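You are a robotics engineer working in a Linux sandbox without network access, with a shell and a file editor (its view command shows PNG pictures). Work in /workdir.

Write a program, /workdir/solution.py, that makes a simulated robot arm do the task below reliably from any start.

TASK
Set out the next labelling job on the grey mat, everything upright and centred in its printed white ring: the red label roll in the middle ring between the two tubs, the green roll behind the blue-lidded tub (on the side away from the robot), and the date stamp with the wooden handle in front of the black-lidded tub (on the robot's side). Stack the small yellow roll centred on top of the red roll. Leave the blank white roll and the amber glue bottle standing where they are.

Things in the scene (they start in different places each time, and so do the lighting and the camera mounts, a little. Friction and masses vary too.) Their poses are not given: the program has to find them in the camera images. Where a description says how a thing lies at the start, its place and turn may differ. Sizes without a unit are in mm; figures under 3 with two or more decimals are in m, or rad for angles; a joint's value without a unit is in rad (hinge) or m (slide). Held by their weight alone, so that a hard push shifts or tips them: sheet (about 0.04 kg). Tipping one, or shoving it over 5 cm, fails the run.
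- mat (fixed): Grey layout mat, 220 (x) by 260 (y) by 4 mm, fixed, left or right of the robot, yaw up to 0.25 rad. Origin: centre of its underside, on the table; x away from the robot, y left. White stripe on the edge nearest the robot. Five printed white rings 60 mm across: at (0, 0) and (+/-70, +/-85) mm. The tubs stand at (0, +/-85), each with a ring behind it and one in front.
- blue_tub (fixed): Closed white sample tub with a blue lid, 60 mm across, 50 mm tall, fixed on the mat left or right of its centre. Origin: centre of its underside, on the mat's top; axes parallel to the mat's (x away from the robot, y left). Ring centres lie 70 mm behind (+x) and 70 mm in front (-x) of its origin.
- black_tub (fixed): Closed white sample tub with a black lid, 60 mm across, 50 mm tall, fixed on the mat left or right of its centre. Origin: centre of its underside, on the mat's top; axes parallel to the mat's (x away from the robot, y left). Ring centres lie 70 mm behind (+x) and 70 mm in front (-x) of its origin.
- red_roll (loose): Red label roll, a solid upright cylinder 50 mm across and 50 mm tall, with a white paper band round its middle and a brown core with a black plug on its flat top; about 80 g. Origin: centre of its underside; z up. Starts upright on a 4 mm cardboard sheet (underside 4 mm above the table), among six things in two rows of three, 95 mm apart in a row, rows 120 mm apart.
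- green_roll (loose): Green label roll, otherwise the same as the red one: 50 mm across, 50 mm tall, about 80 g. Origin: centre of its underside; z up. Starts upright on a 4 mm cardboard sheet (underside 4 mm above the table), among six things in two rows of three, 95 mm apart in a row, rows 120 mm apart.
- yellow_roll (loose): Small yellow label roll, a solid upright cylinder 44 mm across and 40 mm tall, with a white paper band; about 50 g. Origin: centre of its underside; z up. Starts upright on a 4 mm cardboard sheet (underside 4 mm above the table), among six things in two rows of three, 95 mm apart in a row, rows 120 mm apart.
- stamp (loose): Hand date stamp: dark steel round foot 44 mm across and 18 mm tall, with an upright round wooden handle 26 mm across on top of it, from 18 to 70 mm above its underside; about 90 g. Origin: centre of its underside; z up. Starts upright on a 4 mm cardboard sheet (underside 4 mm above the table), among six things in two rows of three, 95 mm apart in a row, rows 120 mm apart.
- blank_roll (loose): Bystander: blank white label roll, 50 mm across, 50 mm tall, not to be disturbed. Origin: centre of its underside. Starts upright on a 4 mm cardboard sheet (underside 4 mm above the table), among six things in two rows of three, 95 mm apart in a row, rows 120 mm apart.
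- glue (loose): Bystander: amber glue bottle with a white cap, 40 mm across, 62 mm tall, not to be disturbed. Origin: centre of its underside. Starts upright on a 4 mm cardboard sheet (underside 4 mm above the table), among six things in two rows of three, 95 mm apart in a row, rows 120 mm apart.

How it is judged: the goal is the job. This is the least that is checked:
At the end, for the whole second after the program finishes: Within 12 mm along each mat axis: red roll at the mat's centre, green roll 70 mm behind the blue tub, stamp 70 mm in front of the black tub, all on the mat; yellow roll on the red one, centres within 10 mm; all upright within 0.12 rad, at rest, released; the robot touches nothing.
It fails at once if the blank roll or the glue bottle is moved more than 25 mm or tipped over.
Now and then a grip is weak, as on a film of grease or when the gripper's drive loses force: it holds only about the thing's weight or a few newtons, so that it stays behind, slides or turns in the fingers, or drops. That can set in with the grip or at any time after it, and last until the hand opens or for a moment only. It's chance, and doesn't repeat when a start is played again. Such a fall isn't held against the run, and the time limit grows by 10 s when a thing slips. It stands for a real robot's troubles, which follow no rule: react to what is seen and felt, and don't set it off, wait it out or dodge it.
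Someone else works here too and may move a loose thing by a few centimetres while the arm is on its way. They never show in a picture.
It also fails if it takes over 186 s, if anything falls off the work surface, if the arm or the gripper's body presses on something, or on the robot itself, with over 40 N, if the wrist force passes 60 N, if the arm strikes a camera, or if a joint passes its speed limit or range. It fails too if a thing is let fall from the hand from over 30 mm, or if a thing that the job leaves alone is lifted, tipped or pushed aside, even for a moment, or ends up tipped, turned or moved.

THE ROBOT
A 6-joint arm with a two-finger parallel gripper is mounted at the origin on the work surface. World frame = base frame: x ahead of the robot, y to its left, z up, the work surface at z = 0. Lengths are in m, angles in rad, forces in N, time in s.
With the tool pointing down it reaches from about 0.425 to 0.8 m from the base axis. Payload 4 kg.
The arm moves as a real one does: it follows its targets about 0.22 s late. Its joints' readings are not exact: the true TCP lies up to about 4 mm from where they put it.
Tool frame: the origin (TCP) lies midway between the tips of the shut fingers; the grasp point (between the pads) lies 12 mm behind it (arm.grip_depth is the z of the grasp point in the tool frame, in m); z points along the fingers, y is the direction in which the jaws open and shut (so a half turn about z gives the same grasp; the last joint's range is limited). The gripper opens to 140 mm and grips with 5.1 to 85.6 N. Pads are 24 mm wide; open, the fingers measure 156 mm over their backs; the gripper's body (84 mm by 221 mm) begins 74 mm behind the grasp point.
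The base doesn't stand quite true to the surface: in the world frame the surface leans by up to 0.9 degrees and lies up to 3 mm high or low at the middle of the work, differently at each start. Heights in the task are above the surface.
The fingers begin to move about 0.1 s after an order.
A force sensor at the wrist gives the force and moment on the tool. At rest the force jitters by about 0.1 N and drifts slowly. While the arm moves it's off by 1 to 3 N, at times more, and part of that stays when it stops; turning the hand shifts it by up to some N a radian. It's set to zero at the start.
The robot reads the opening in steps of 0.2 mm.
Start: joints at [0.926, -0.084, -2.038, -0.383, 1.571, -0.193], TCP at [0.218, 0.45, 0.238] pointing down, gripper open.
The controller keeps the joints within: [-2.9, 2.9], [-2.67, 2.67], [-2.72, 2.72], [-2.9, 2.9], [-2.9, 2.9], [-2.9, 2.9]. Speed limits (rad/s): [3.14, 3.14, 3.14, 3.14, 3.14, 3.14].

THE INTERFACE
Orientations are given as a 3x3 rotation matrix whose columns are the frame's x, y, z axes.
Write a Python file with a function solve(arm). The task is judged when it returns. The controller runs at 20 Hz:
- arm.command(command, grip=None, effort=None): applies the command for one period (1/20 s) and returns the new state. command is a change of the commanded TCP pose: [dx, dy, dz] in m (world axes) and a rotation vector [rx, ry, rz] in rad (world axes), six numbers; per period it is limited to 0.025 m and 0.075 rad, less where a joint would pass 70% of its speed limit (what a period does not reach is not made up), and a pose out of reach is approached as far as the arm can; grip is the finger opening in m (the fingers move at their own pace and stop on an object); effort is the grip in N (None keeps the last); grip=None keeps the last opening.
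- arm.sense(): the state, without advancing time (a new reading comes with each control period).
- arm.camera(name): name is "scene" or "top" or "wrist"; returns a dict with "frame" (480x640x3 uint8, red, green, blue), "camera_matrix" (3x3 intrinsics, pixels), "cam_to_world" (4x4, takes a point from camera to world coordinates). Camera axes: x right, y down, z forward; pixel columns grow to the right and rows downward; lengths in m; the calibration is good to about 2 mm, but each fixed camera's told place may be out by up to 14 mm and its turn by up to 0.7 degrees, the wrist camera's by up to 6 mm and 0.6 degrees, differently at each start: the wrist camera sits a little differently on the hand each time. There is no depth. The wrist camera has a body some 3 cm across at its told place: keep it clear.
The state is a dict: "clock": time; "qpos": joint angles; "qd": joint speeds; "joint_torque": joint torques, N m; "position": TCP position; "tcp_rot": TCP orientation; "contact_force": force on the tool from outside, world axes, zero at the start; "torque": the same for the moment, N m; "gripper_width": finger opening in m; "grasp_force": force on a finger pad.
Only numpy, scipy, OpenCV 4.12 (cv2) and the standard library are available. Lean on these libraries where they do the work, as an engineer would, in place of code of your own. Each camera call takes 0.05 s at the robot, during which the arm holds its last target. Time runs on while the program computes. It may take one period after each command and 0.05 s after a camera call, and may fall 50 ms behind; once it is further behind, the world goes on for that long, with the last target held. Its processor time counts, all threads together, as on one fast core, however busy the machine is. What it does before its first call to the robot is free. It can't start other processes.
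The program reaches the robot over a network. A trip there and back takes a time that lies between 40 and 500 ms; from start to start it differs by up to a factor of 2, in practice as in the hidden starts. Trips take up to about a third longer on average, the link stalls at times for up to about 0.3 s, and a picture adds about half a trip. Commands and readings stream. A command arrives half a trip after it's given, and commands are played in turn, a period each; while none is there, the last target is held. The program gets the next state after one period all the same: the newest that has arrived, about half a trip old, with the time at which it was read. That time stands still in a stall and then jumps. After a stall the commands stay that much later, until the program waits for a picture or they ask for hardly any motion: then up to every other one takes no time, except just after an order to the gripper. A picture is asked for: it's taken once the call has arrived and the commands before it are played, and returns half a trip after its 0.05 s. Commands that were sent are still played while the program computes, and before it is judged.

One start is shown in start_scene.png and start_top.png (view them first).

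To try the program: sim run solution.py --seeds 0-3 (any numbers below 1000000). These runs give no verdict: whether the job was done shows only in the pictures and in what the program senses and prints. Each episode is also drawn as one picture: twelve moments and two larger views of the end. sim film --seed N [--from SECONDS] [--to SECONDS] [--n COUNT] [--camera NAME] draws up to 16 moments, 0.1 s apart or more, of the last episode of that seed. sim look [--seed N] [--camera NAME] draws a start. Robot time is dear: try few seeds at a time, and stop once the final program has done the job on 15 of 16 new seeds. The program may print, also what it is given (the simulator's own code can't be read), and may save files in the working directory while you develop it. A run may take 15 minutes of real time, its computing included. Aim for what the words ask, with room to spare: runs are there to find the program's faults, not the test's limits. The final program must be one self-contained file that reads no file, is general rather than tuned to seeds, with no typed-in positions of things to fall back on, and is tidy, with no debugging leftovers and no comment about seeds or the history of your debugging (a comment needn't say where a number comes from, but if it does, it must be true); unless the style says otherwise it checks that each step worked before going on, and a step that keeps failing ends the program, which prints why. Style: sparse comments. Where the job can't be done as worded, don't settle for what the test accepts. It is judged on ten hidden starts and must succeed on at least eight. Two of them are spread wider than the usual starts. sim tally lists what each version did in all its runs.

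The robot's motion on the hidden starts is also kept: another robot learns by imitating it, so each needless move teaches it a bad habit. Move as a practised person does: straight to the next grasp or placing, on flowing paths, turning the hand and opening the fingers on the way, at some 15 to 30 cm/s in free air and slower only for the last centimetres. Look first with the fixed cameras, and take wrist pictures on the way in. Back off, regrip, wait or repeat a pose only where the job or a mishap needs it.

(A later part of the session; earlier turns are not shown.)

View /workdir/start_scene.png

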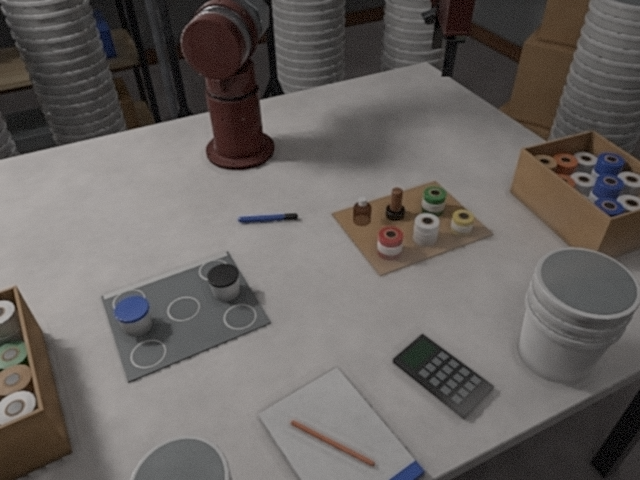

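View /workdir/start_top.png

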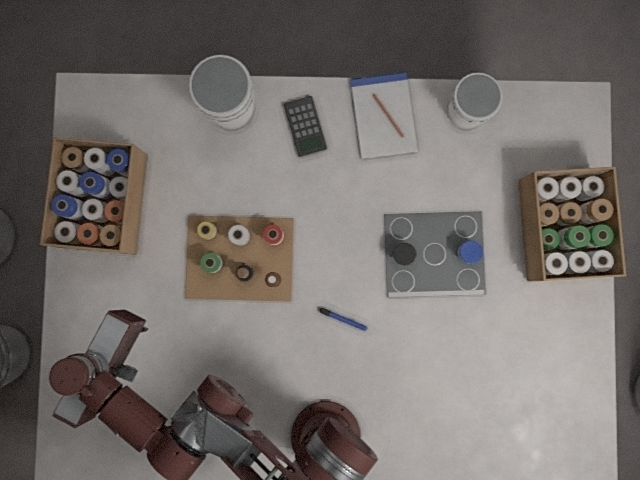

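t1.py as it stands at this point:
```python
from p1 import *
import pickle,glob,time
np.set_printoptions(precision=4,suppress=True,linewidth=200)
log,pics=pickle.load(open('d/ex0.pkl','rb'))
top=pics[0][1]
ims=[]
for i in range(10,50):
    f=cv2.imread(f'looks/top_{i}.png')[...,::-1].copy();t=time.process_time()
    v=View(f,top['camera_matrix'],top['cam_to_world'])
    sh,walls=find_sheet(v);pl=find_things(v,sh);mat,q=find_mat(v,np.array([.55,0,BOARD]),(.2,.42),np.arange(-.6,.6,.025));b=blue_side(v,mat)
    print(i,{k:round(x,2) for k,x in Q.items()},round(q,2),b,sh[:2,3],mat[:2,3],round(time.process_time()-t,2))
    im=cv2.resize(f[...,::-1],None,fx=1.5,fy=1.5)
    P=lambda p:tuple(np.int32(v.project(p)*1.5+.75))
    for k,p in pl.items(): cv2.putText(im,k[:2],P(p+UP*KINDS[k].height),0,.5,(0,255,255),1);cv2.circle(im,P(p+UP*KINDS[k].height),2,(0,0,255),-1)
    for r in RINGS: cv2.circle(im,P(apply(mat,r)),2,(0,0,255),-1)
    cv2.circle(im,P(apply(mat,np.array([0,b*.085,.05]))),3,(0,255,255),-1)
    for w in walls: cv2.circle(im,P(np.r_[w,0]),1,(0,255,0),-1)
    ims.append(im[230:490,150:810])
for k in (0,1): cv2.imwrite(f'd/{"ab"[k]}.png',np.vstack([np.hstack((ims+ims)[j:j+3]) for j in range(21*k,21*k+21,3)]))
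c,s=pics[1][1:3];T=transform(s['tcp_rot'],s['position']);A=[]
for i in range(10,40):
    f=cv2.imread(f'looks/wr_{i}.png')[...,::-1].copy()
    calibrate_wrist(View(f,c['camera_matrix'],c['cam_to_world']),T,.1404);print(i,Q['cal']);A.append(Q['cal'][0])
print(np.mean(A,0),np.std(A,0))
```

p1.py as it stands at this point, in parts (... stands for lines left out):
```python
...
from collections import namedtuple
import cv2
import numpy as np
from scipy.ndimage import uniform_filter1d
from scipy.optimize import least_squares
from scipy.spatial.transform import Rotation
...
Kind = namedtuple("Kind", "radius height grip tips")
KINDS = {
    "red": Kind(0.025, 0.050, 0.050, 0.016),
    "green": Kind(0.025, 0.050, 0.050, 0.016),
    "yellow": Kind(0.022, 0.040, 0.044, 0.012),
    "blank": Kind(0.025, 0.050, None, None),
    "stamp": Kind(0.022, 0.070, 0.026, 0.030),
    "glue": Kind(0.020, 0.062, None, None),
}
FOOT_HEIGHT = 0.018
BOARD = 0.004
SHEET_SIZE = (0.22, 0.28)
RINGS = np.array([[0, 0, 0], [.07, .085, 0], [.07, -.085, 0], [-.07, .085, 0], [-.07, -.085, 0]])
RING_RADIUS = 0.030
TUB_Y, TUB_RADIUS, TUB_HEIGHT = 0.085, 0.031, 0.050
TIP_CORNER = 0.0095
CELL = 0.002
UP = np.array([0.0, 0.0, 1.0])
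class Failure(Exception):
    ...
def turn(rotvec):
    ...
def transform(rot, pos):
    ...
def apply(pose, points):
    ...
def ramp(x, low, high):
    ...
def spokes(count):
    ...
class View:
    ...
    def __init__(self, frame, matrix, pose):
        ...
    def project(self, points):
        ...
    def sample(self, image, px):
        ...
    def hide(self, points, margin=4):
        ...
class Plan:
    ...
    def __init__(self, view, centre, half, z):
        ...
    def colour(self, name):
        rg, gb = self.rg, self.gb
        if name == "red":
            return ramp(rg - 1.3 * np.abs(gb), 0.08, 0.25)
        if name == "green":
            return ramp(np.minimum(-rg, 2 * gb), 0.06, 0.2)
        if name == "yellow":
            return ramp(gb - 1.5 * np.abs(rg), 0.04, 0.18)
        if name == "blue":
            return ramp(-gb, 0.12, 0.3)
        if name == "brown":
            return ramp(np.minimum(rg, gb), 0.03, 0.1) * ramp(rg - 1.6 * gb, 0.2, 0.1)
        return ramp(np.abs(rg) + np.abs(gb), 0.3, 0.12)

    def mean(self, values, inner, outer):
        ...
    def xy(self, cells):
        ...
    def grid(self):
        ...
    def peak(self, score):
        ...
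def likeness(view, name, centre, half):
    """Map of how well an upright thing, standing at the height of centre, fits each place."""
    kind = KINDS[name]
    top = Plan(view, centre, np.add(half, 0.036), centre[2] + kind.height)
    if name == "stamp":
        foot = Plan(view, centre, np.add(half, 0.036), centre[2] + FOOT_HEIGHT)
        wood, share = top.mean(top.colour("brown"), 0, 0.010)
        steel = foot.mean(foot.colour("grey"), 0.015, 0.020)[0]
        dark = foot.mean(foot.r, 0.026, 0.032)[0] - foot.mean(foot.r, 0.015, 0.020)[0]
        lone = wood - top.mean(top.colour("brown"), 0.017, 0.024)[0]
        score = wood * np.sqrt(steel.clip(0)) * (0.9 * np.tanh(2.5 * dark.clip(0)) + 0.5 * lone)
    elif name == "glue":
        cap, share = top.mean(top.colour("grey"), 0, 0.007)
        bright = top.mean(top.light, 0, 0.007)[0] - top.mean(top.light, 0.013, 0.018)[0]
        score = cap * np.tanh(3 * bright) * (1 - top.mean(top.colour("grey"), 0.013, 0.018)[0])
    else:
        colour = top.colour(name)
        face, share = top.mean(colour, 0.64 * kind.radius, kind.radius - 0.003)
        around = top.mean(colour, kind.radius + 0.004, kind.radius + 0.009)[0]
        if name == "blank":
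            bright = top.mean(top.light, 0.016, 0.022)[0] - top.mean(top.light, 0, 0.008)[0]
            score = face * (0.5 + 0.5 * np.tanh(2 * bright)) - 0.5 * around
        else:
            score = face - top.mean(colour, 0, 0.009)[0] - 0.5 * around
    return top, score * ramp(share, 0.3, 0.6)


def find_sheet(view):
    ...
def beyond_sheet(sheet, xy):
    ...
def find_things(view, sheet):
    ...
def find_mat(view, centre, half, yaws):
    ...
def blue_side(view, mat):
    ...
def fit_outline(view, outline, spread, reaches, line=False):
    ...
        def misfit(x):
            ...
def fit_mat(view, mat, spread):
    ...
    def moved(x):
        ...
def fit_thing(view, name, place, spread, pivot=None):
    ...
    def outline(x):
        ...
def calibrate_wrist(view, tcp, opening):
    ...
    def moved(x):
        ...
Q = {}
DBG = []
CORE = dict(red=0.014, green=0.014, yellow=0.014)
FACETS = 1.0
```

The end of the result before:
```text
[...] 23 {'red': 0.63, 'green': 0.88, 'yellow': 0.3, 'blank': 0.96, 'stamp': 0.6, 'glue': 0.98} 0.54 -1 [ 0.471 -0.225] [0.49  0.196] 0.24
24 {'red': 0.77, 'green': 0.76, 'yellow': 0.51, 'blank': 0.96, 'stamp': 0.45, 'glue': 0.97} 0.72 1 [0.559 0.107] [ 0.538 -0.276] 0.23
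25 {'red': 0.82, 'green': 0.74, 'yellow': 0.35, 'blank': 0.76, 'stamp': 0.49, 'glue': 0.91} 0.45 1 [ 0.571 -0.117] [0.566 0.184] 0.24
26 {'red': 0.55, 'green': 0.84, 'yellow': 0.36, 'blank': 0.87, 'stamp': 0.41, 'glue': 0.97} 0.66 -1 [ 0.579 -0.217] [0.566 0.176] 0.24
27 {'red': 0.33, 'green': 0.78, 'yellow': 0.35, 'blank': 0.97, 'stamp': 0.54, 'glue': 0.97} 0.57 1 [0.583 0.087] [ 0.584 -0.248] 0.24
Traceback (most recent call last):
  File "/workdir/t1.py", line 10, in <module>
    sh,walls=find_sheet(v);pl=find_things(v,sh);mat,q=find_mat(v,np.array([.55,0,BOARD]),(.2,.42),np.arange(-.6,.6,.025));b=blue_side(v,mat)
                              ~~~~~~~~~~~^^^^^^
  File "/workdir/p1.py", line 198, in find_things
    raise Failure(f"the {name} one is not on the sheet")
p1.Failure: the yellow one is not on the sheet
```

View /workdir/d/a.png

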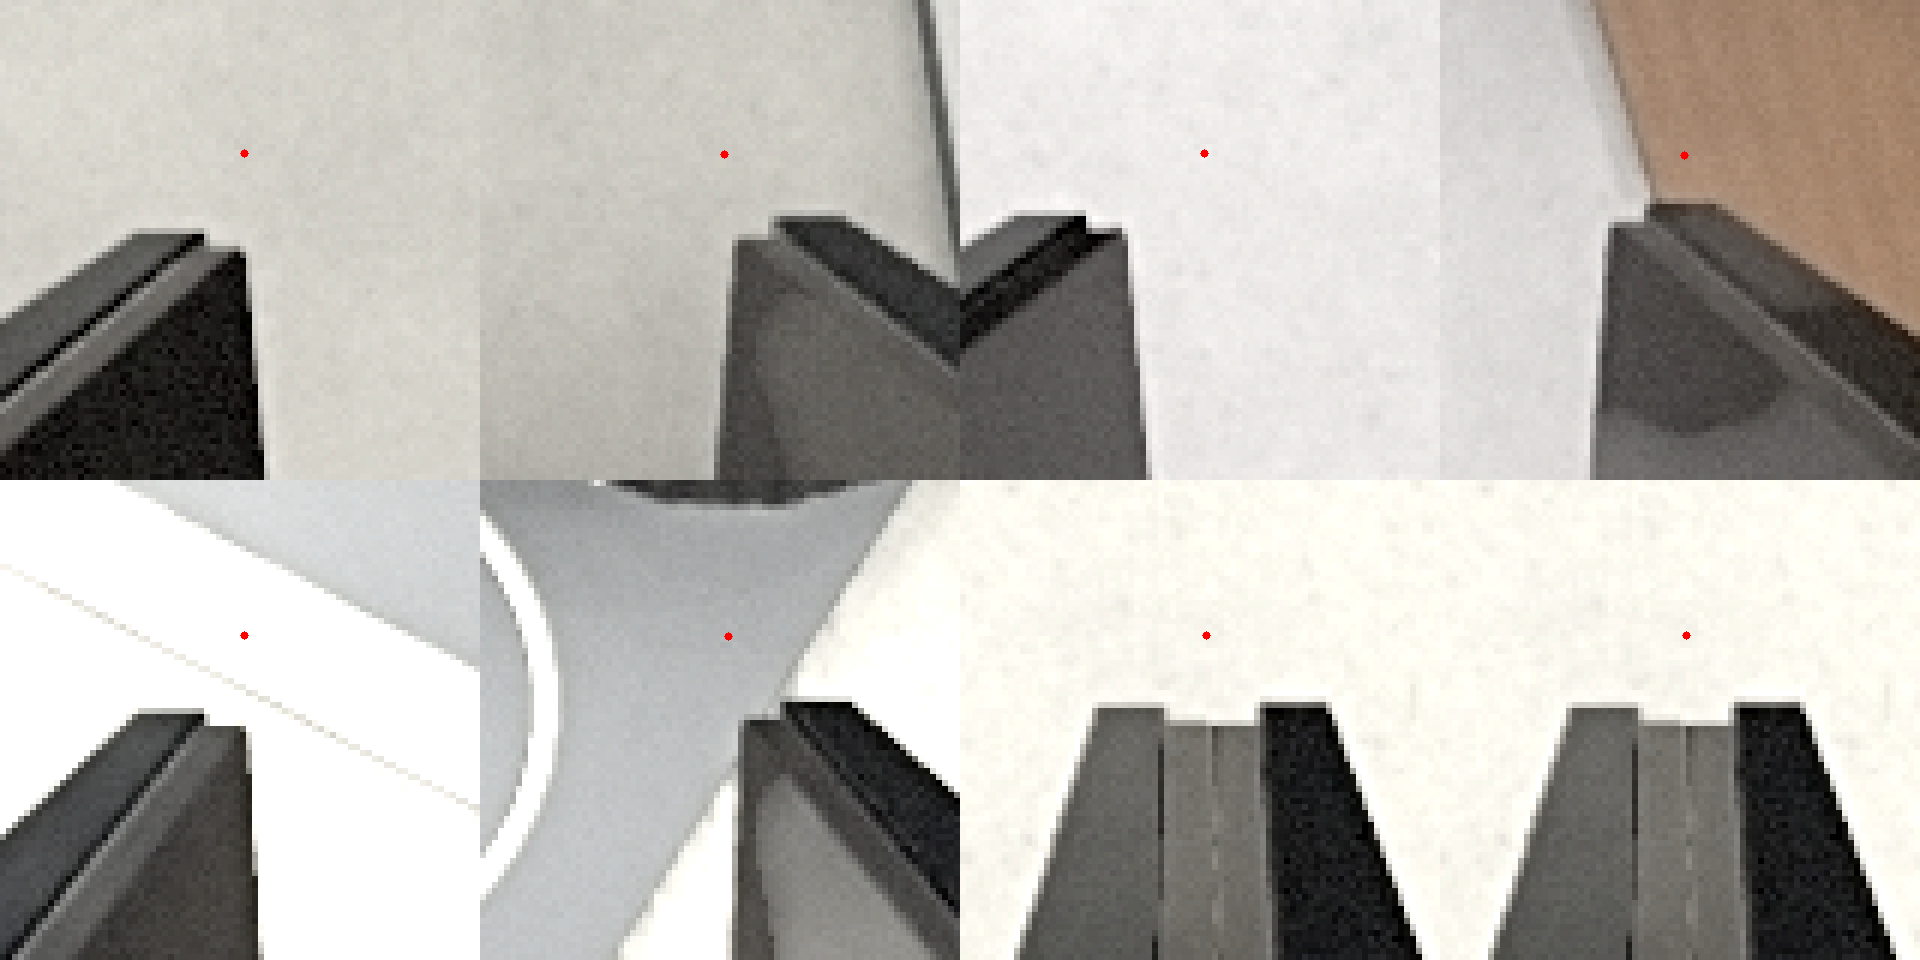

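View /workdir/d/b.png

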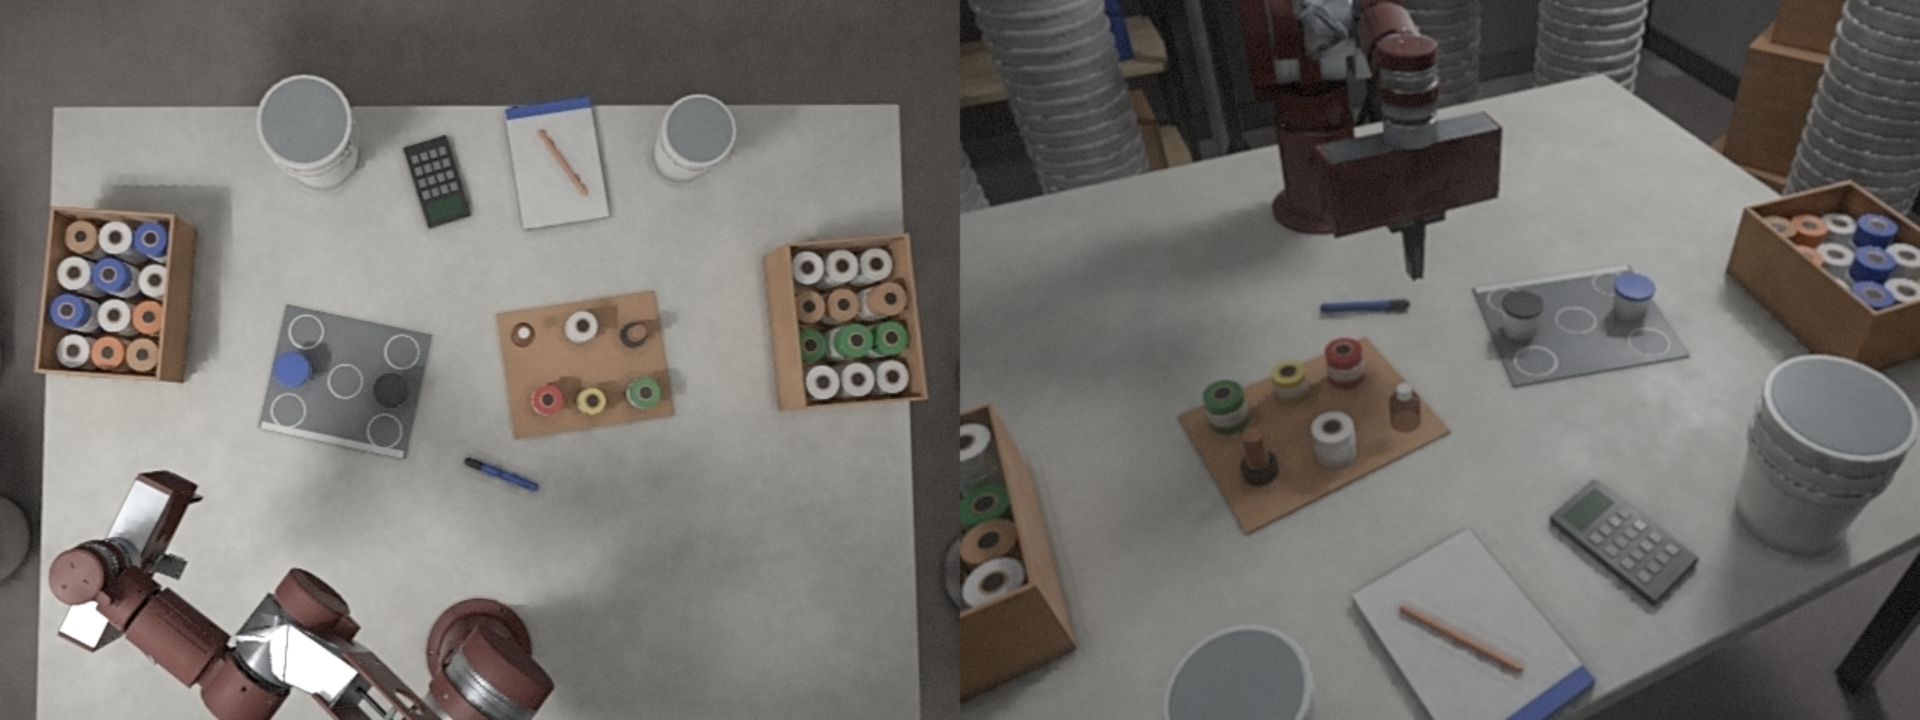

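```bash
cd /workdir; python3 - <<'E'
s=open('p1.py').read()
s=s.replace('''        if name == "blank":
            bright = top.mean(top.light, 0.016, 0.022)[0] - top.mean(top.light, 0, 0.008)[0]
            score = face * (0.5 + 0.5 * np.tanh(2 * bright)) - 0.5 * around
        else:
            score = face - top.mean(colour, 0, 0.009)[0] - 0.5 * around
''','''        hole = top.mean(top.light, 0.016, 0.020)[0] - top.mean(top.light, 0, 0.008)[0]
        hole = np.tanh(2 * hole)
        if name != "blank":
            hole = np.maximum(hole, face - top.mean(colour, 0, 0.008)[0])
        score = face * (0.6 + 0.4 * hole) - 0.5 * around
''').replace('colour = top.colour(name)','colour = top.colour("grey" if name == "blank" else name)')
s=s.replace('ramp(gb - 1.5 * np.abs(rg), 0.04, 0.18)','ramp(gb - 1.5 * np.abs(rg), 0.03, 0.15)')
open('p1.py','w').write(s)
E
python3 t1.py
```

View /workdir/d/a.png

View /workdir/d/b.png

```text
10 {'red': 0.82, 'green': 0.82, 'yellow': 0.92, 'blank': 0.91, 'stamp': 0.4, 'glue': 0.97} 0.66 -1 [ 0.551 -0.293] [0.578 0.096] 0.25
11 {'red': 0.87, 'green': 0.93, 'yellow': 0.96, 'blank': 0.92, 'stamp': 0.39, 'glue': 0.97} 0.75 -1 [ 0.527 -0.249] [0.53 0.27] 0.24
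12 {'red': 0.85, 'green': 0.89, 'yellow': 0.85, 'blank': 0.84, 'stamp': 0.42, 'glue': 0.98} 0.86 1 [0.535 0.311] [ 0.51  -0.134] 0.24
13 {'red': 0.94, 'green': 0.62, 'yellow': 0.65, 'blank': 0.89, 'stamp': 0.47, 'glue': 0.88} 0.6 1 [0.515 0.143] [ 0.498 -0.312] 0.25
14 {'red': 0.83, 'green': 0.97, 'yellow': 0.76, 'blank': 0.97, 'stamp': 0.59, 'glue': 0.97} 0.76 1 [0.499 0.095] [ 0.46  -0.252] 0.26
15 {'red': 0.92, 'green': 0.54, 'yellow': 0.91, 'blank': 0.83, 'stamp': 0.61, 'glue': 0.89} 0.67 -1 [ 0.543 -0.145] [0.54  0.198] 0.26
16 {'red': 0.85, 'green': 0.91, 'yellow': 0.93, 'blank': 0.95, 'stamp': 0.35, 'glue': 0.97} 0.6 1 [0.471 0.215] [ 0.456 -0.334] 0.25
17 {'red': 0.92, 'green': 0.9, 'yellow': 0.81, 'blank': 0.76, 'stamp': 0.41, 'glue': 0.93} 0.77 1 [ 0.531 -0.177] [0.544 0.236] 0.26
18 {'red': 0.85, 'green': 0.95, 'yellow': 0.96, 'blank': 0.92, 'stamp': 0.5, 'glue': 0.96} 0.66 -1 [0.511 0.147] [ 0.5   -0.174] 0.27
19 {'red': 0.94, 'green': 0.88, 'yellow': 0.74, 'blank': 0.85, 'stamp': 0.37, 'glue': 0.92} 0.64 -1 [0.571 0.147] [ 0.566 -0.228] 0.27
20 {'red': 0.84, 'green': 0.97, 'yellow': 0.68, 'blank': 0.89, 'stamp': 0.45, 'glue': 0.98} 0.62 1 [0.483 0.191] [ 0.46  -0.196] 0.27
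21 {'red': 0.82, 'green': 0.89, 'yellow': 0.23, 'blank': 0.86, 'stamp': 0.47, 'glue': 0.97} 0.71 1 [ 0.483 -0.173] [0.484 0.272] 0.26
22 {'red': 0.83, 'green': 0.95, 'yellow': 0.64, 'blank': 0.78, 'stamp': 0.5, 'glue': 0.96} 1.01 -1 [0.551 0.195] [ 0.558 -0.216] 0.26
23 {'red': 0.88, 'green': 0.86, 'yellow': 0.71, 'blank': 0.96, 'stamp': 0.6, 'glue': 0.98} 0.54 -1 [ 0.471 -0.225] [0.49  0.196] 0.26
24 {'red': 0.93, 'green': 0.69, 'yellow': 0.77, 'blank': 0.96, 'stamp': 0.45, 'glue': 0.97} 0.72 1 [0.559 0.107] [ 0.538 -0.276] 0.25
25 {'red': 0.95, 'green': 0.68, 'yellow': 0.59, 'blank': 0.78, 'stamp': 0.49, 'glue': 0.91} 0.45 1 [ 0.571 -0.117] [0.566 0.184] 0.26
26 {'red': 0.85, 'green': 0.8, 'yellow': 0.93, 'blank': 0.88, 'stamp': 0.41, 'glue': 0.97} 0.66 -1 [ 0.579 -0.217] [0.566 0.176] 0.26
27 {'red': 0.77, 'green': 0.72, 'yellow': 0.91, 'blank': 0.98, 'stamp': 0.54, 'glue': 0.97} 0.57 1 [0.583 0.087] [ 0.584 -0.248] 0.24
28 {'red': 0.85, 'green': 0.71, 'yellow': 0.14, 'blank': 0.91, 'stamp': 0.38, 'glue': 0.97} 0.6 1 [ 0.531 -0.149] [0.592 0.204] 0.25
29 {'red': 0.83, 'green': 0.96, 'yellow': 0.87, 'blank': 0.84, 'stamp': 0.35, 'glue': 0.98} 0.65 -1 [ 0.603 -0.309] [0.596 0.244] 0.25
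30 {'red': 0.93, 'green': 0.61, 'yellow': 0.88, 'blank': 0.89, 'stamp': 0.52, 'glue': 0.97} 0.58 1 [ 0.515 -0.269] [0.49  0.208] 0.25
31 {'red': 0.81, 'green': 0.81, 'yellow': 0.49, 'blank': 0.97, 'stamp': 0.47, 'glue': 0.98} 0.74 -1 [0.503 0.131] [ 0.506 -0.172] 0.25
32 {'red': 0.93, 'green': 0.34, 'yellow': 0.88, 'blank': 0.89, 'stamp': 0.54, 'glue': 0.96} 0.9 1 [0.527 0.303] [ 0.564 -0.08 ] 0.24
33 {'red': 0.76, 'green': 0.88, 'yellow': 0.69, 'blank': 0.89, 'stamp': 0.35, 'glue': 0.98} 0.91 1 [0.539 0.095] [ 0.512 -0.332] 0.24
34 {'red': 0.91, 'green': 0.51, 'yellow': 0.45, 'blank': 0.83, 'stamp': 0.45, 'glue': 0.86} 0.72 1 [ 0.531 -0.097] [0.526 0.3  ] 0.24
35 {'red': 0.97, 'green': 0.56, 'yellow': 0.68, 'blank': 0.84, 'stamp': 0.45, 'glue': 0.83} 0.71 1 [0.523 0.103] [ 0.522 -0.274] 0.23
36 {'red': 0.94, 'green': 0.71, 'yellow': 0.93, 'blank': 0.91, 'stamp': 0.57, 'glue': 0.96} 0.74 1 [ 0.511 -0.189] [0.518 0.244] 0.24
37 {'red': 0.77, 'green': 0.86, 'yellow': 0.92, 'blank': 0.93, 'stamp': 0.61, 'glue': 0.96} 0.95 1 [0.455 0.211] [ 0.458 -0.336] 0.24
38 {'red': 0.94, 'green': 0.72, 'yellow': 0.92, 'blank': 0.86, 'stamp': 0.55, 'glue': 0.93} 0.86 1 [ 0.479 -0.301] [0.502 0.232] 0.26
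39 {'red': 0.89, 'green': 0.85, 'yellow': 0.66, 'blank': 0.95, 'stamp': 0.42, 'glue': 0.98} 0.54 -1 [0.583 0.151] [ 0.57 -0.17] 0.27
40 {'red': 0.84, 'green': 0.59, 'yellow': 0.93, 'blank': 0.73, 'stamp': 0.46, 'glue': 0.97} 0.69 -1 [0.507 0.283] [ 0.506 -0.252] 0.26
41 {'red': 0.82, 'green': 0.57, 'yellow': 0.35, 'blank': 0.89, 'stamp': 0.41, 'glue': 0.94} 0.87 -1 [ 0.491 -0.205] [0.504 0.21 ] 0.26
42 {'red': 0.78, 'green': 0.83, 'yellow': 0.22, 'blank': 0.74, 'stamp': 0.44, 'glue': 0.88} 0.79 -1 [ 0.559 -0.129] [0.602 0.216] 0.26
43 {'red': 0.9, 'green': 0.91, 'yellow': 0.87, 'blank': 0.93, 'stamp': 0.4, 'glue': 0.97} 0.7 1 [ 0.443 -0.333] [0.468 0.064] 0.25
44 {'red': 0.81, 'green': 0.73, 'yellow': 0.67, 'blank': 0.94, 'stamp': 0.25, 'glue': 0.95} 0.58 -1 [ 0.563 -0.209] [0.55  0.156] 0.24
45 {'red': 0.92, 'green': 0.93, 'yellow': 0.73, 'blank': 0.91, 'stamp': 0.41, 'glue': 0.97} 0.85 1 [ 0.487 -0.229] [0.494 0.26 ] 0.24
46 {'red': 0.83, 'green': 0.78, 'yellow': 0.75, 'blank': 0.89, 'stamp': 0.41, 'glue': 0.94} 0.77 -1 [ 0.575 -0.165] [0.578 0.222] 0.23
47 {'red': 0.91, 'green': 0.96, 'yellow': 0.47, 'blank': 0.88, 'stamp': 0.3, 'glue': 0.97} 0.56 1 [ 0.579 -0.277] [0.578 0.262] 0.22
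48 {'red': 0.85, 'green': 0.96, 'yellow': 0.95, 'blank': 0.89, 'stamp': 0.41, 'glue': 0.97} 0.75 1 [ 0.543 -0.129] [0.554 0.264] 0.24
49 {'red': 0.9, 'green': 0.9, 'yellow': 0.87, 'blank': 0.77, 'stamp': 0.46, 'glue': 0.9} 0.73 1 [ 0.511 -0.249] [0.506 0.144] 0.26
10 (array([-0.0017, -0.0051,  0.0025]), np.float64(-0.006054507468900896), np.float64(1.0))
11 (array([-0.003 ,  0.0014,  0.0016]), np.float64(0.0021875428425579806), np.float64(1.0))
12 (array([ 0.0033, -0.0017, -0.0044]), np.float64(-0.0005270079227423785), np.float64(1.0))
13 (array([ 0.0016,  0.0024, -0.0032]), np.float64(0.0013428500332501138), np.float64(1.0))
14 (array([-0.001 ,  0.0002, -0.0014]), np.float64(-0.0017827915880926093), np.float64(1.0))
15 (array([ 0.0019, -0.0066, -0.0043]), np.float64(-0.0012738483172373574), np.float64(1.0))
16 (array([-0.0018, -0.0017, -0.0035]), np.float64(0.0008953541082753309), np.float64(1.0))
17 (array([ 0.0049, -0.0016, -0.0044]), np.float64(0.0055065024884518405), np.float64(1.0))
18 (array([-0.002 , -0.    , -0.0044]), np.float64(0.004016825717497928), np.float64(1.0))
19 (array([ 0.0004, -0.004 , -0.0005]), np.float64(0.005837726716625406), np.float64(1.0))
20 (array([ 0.0014, -0.0009, -0.0029]), np.float64(-0.0031001965887957187), np.float64(1.0))
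21 (array([ 0.0035, -0.0004, -0.0021]), np.float64(-0.0006444830167492684), np.float64(1.0))
22 (array([-0.0003, -0.0001,  0.0015]), np.float64(-0.006019623890632755), np.float64(1.0))
23 (array([-0.0003, -0.0001, -0.0053]), np.float64(0.002472026243977077), np.float64(1.0))
24 (array([ 0.0064, -0.0058,  0.0013]), np.float64(-0.006039392029317237), np.float64(1.0))
25 (array([-0.0008, -0.0051, -0.0009]), np.float64(-0.006928843113534113), np.float64(1.0))
26 (array([-0.0032, -0.0024, -0.0019]), np.float64(0.004183304236621152), np.float64(1.0))
27 (array([0.0021, 0.0031, 0.0015]), np.float64(-0.001997404646213982), np.float64(1.0))
28 (array([ 0.0047, -0.0033,  0.0017]), np.float64(0.0003709447136885527), np.float64(1.0))
29 (array([-0.0017, -0.0006, -0.0032]), np.float64(-0.009892100401219706), np.float64(1.0))
30 (array([-0.0013, -0.0012,  0.0021]), np.float64(-0.0034995093634544497), np.float64(1.0))
31 (array([ 0.0046,  0.0039, -0.0013]), np.float64(0.006230234210415415), np.float64(1.0))
32 (array([ 0.0021, -0.0019, -0.0032]), np.float64(0.005552842743132413), np.float64(1.0))
33 (array([ 0.0071, -0.001 ,  0.    ]), np.float64(0.006005470814450732), np.float64(1.0))
34 (array([-0.0021, -0.0029, -0.001 ]), np.float64(-0.0013091109230913326), np.float64(1.0))
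35 (array([-0.002 , -0.0002,  0.0038]), np.float64(-0.007340891614492511), np.float64(1.0))
36 (array([0.0027, 0.0012, 0.0023]), np.float64(-0.0030120090657965205), np.float64(1.0))
37 (array([ 0.0004, -0.0022,  0.0034]), np.float64(0.0013502962042685534), np.float64(1.0))
38 (array([-0.0013,  0.0002, -0.0021]), np.float64(0.002798588642607126), np.float64(1.0))
39 (array([ 0.0036,  0.0016, -0.0007]), np.float64(-0.00436150385804676), np.float64(1.0))
[ 0.0009 -0.0012 -0.001 ] [0.0028 0.0025 0.0026]
```

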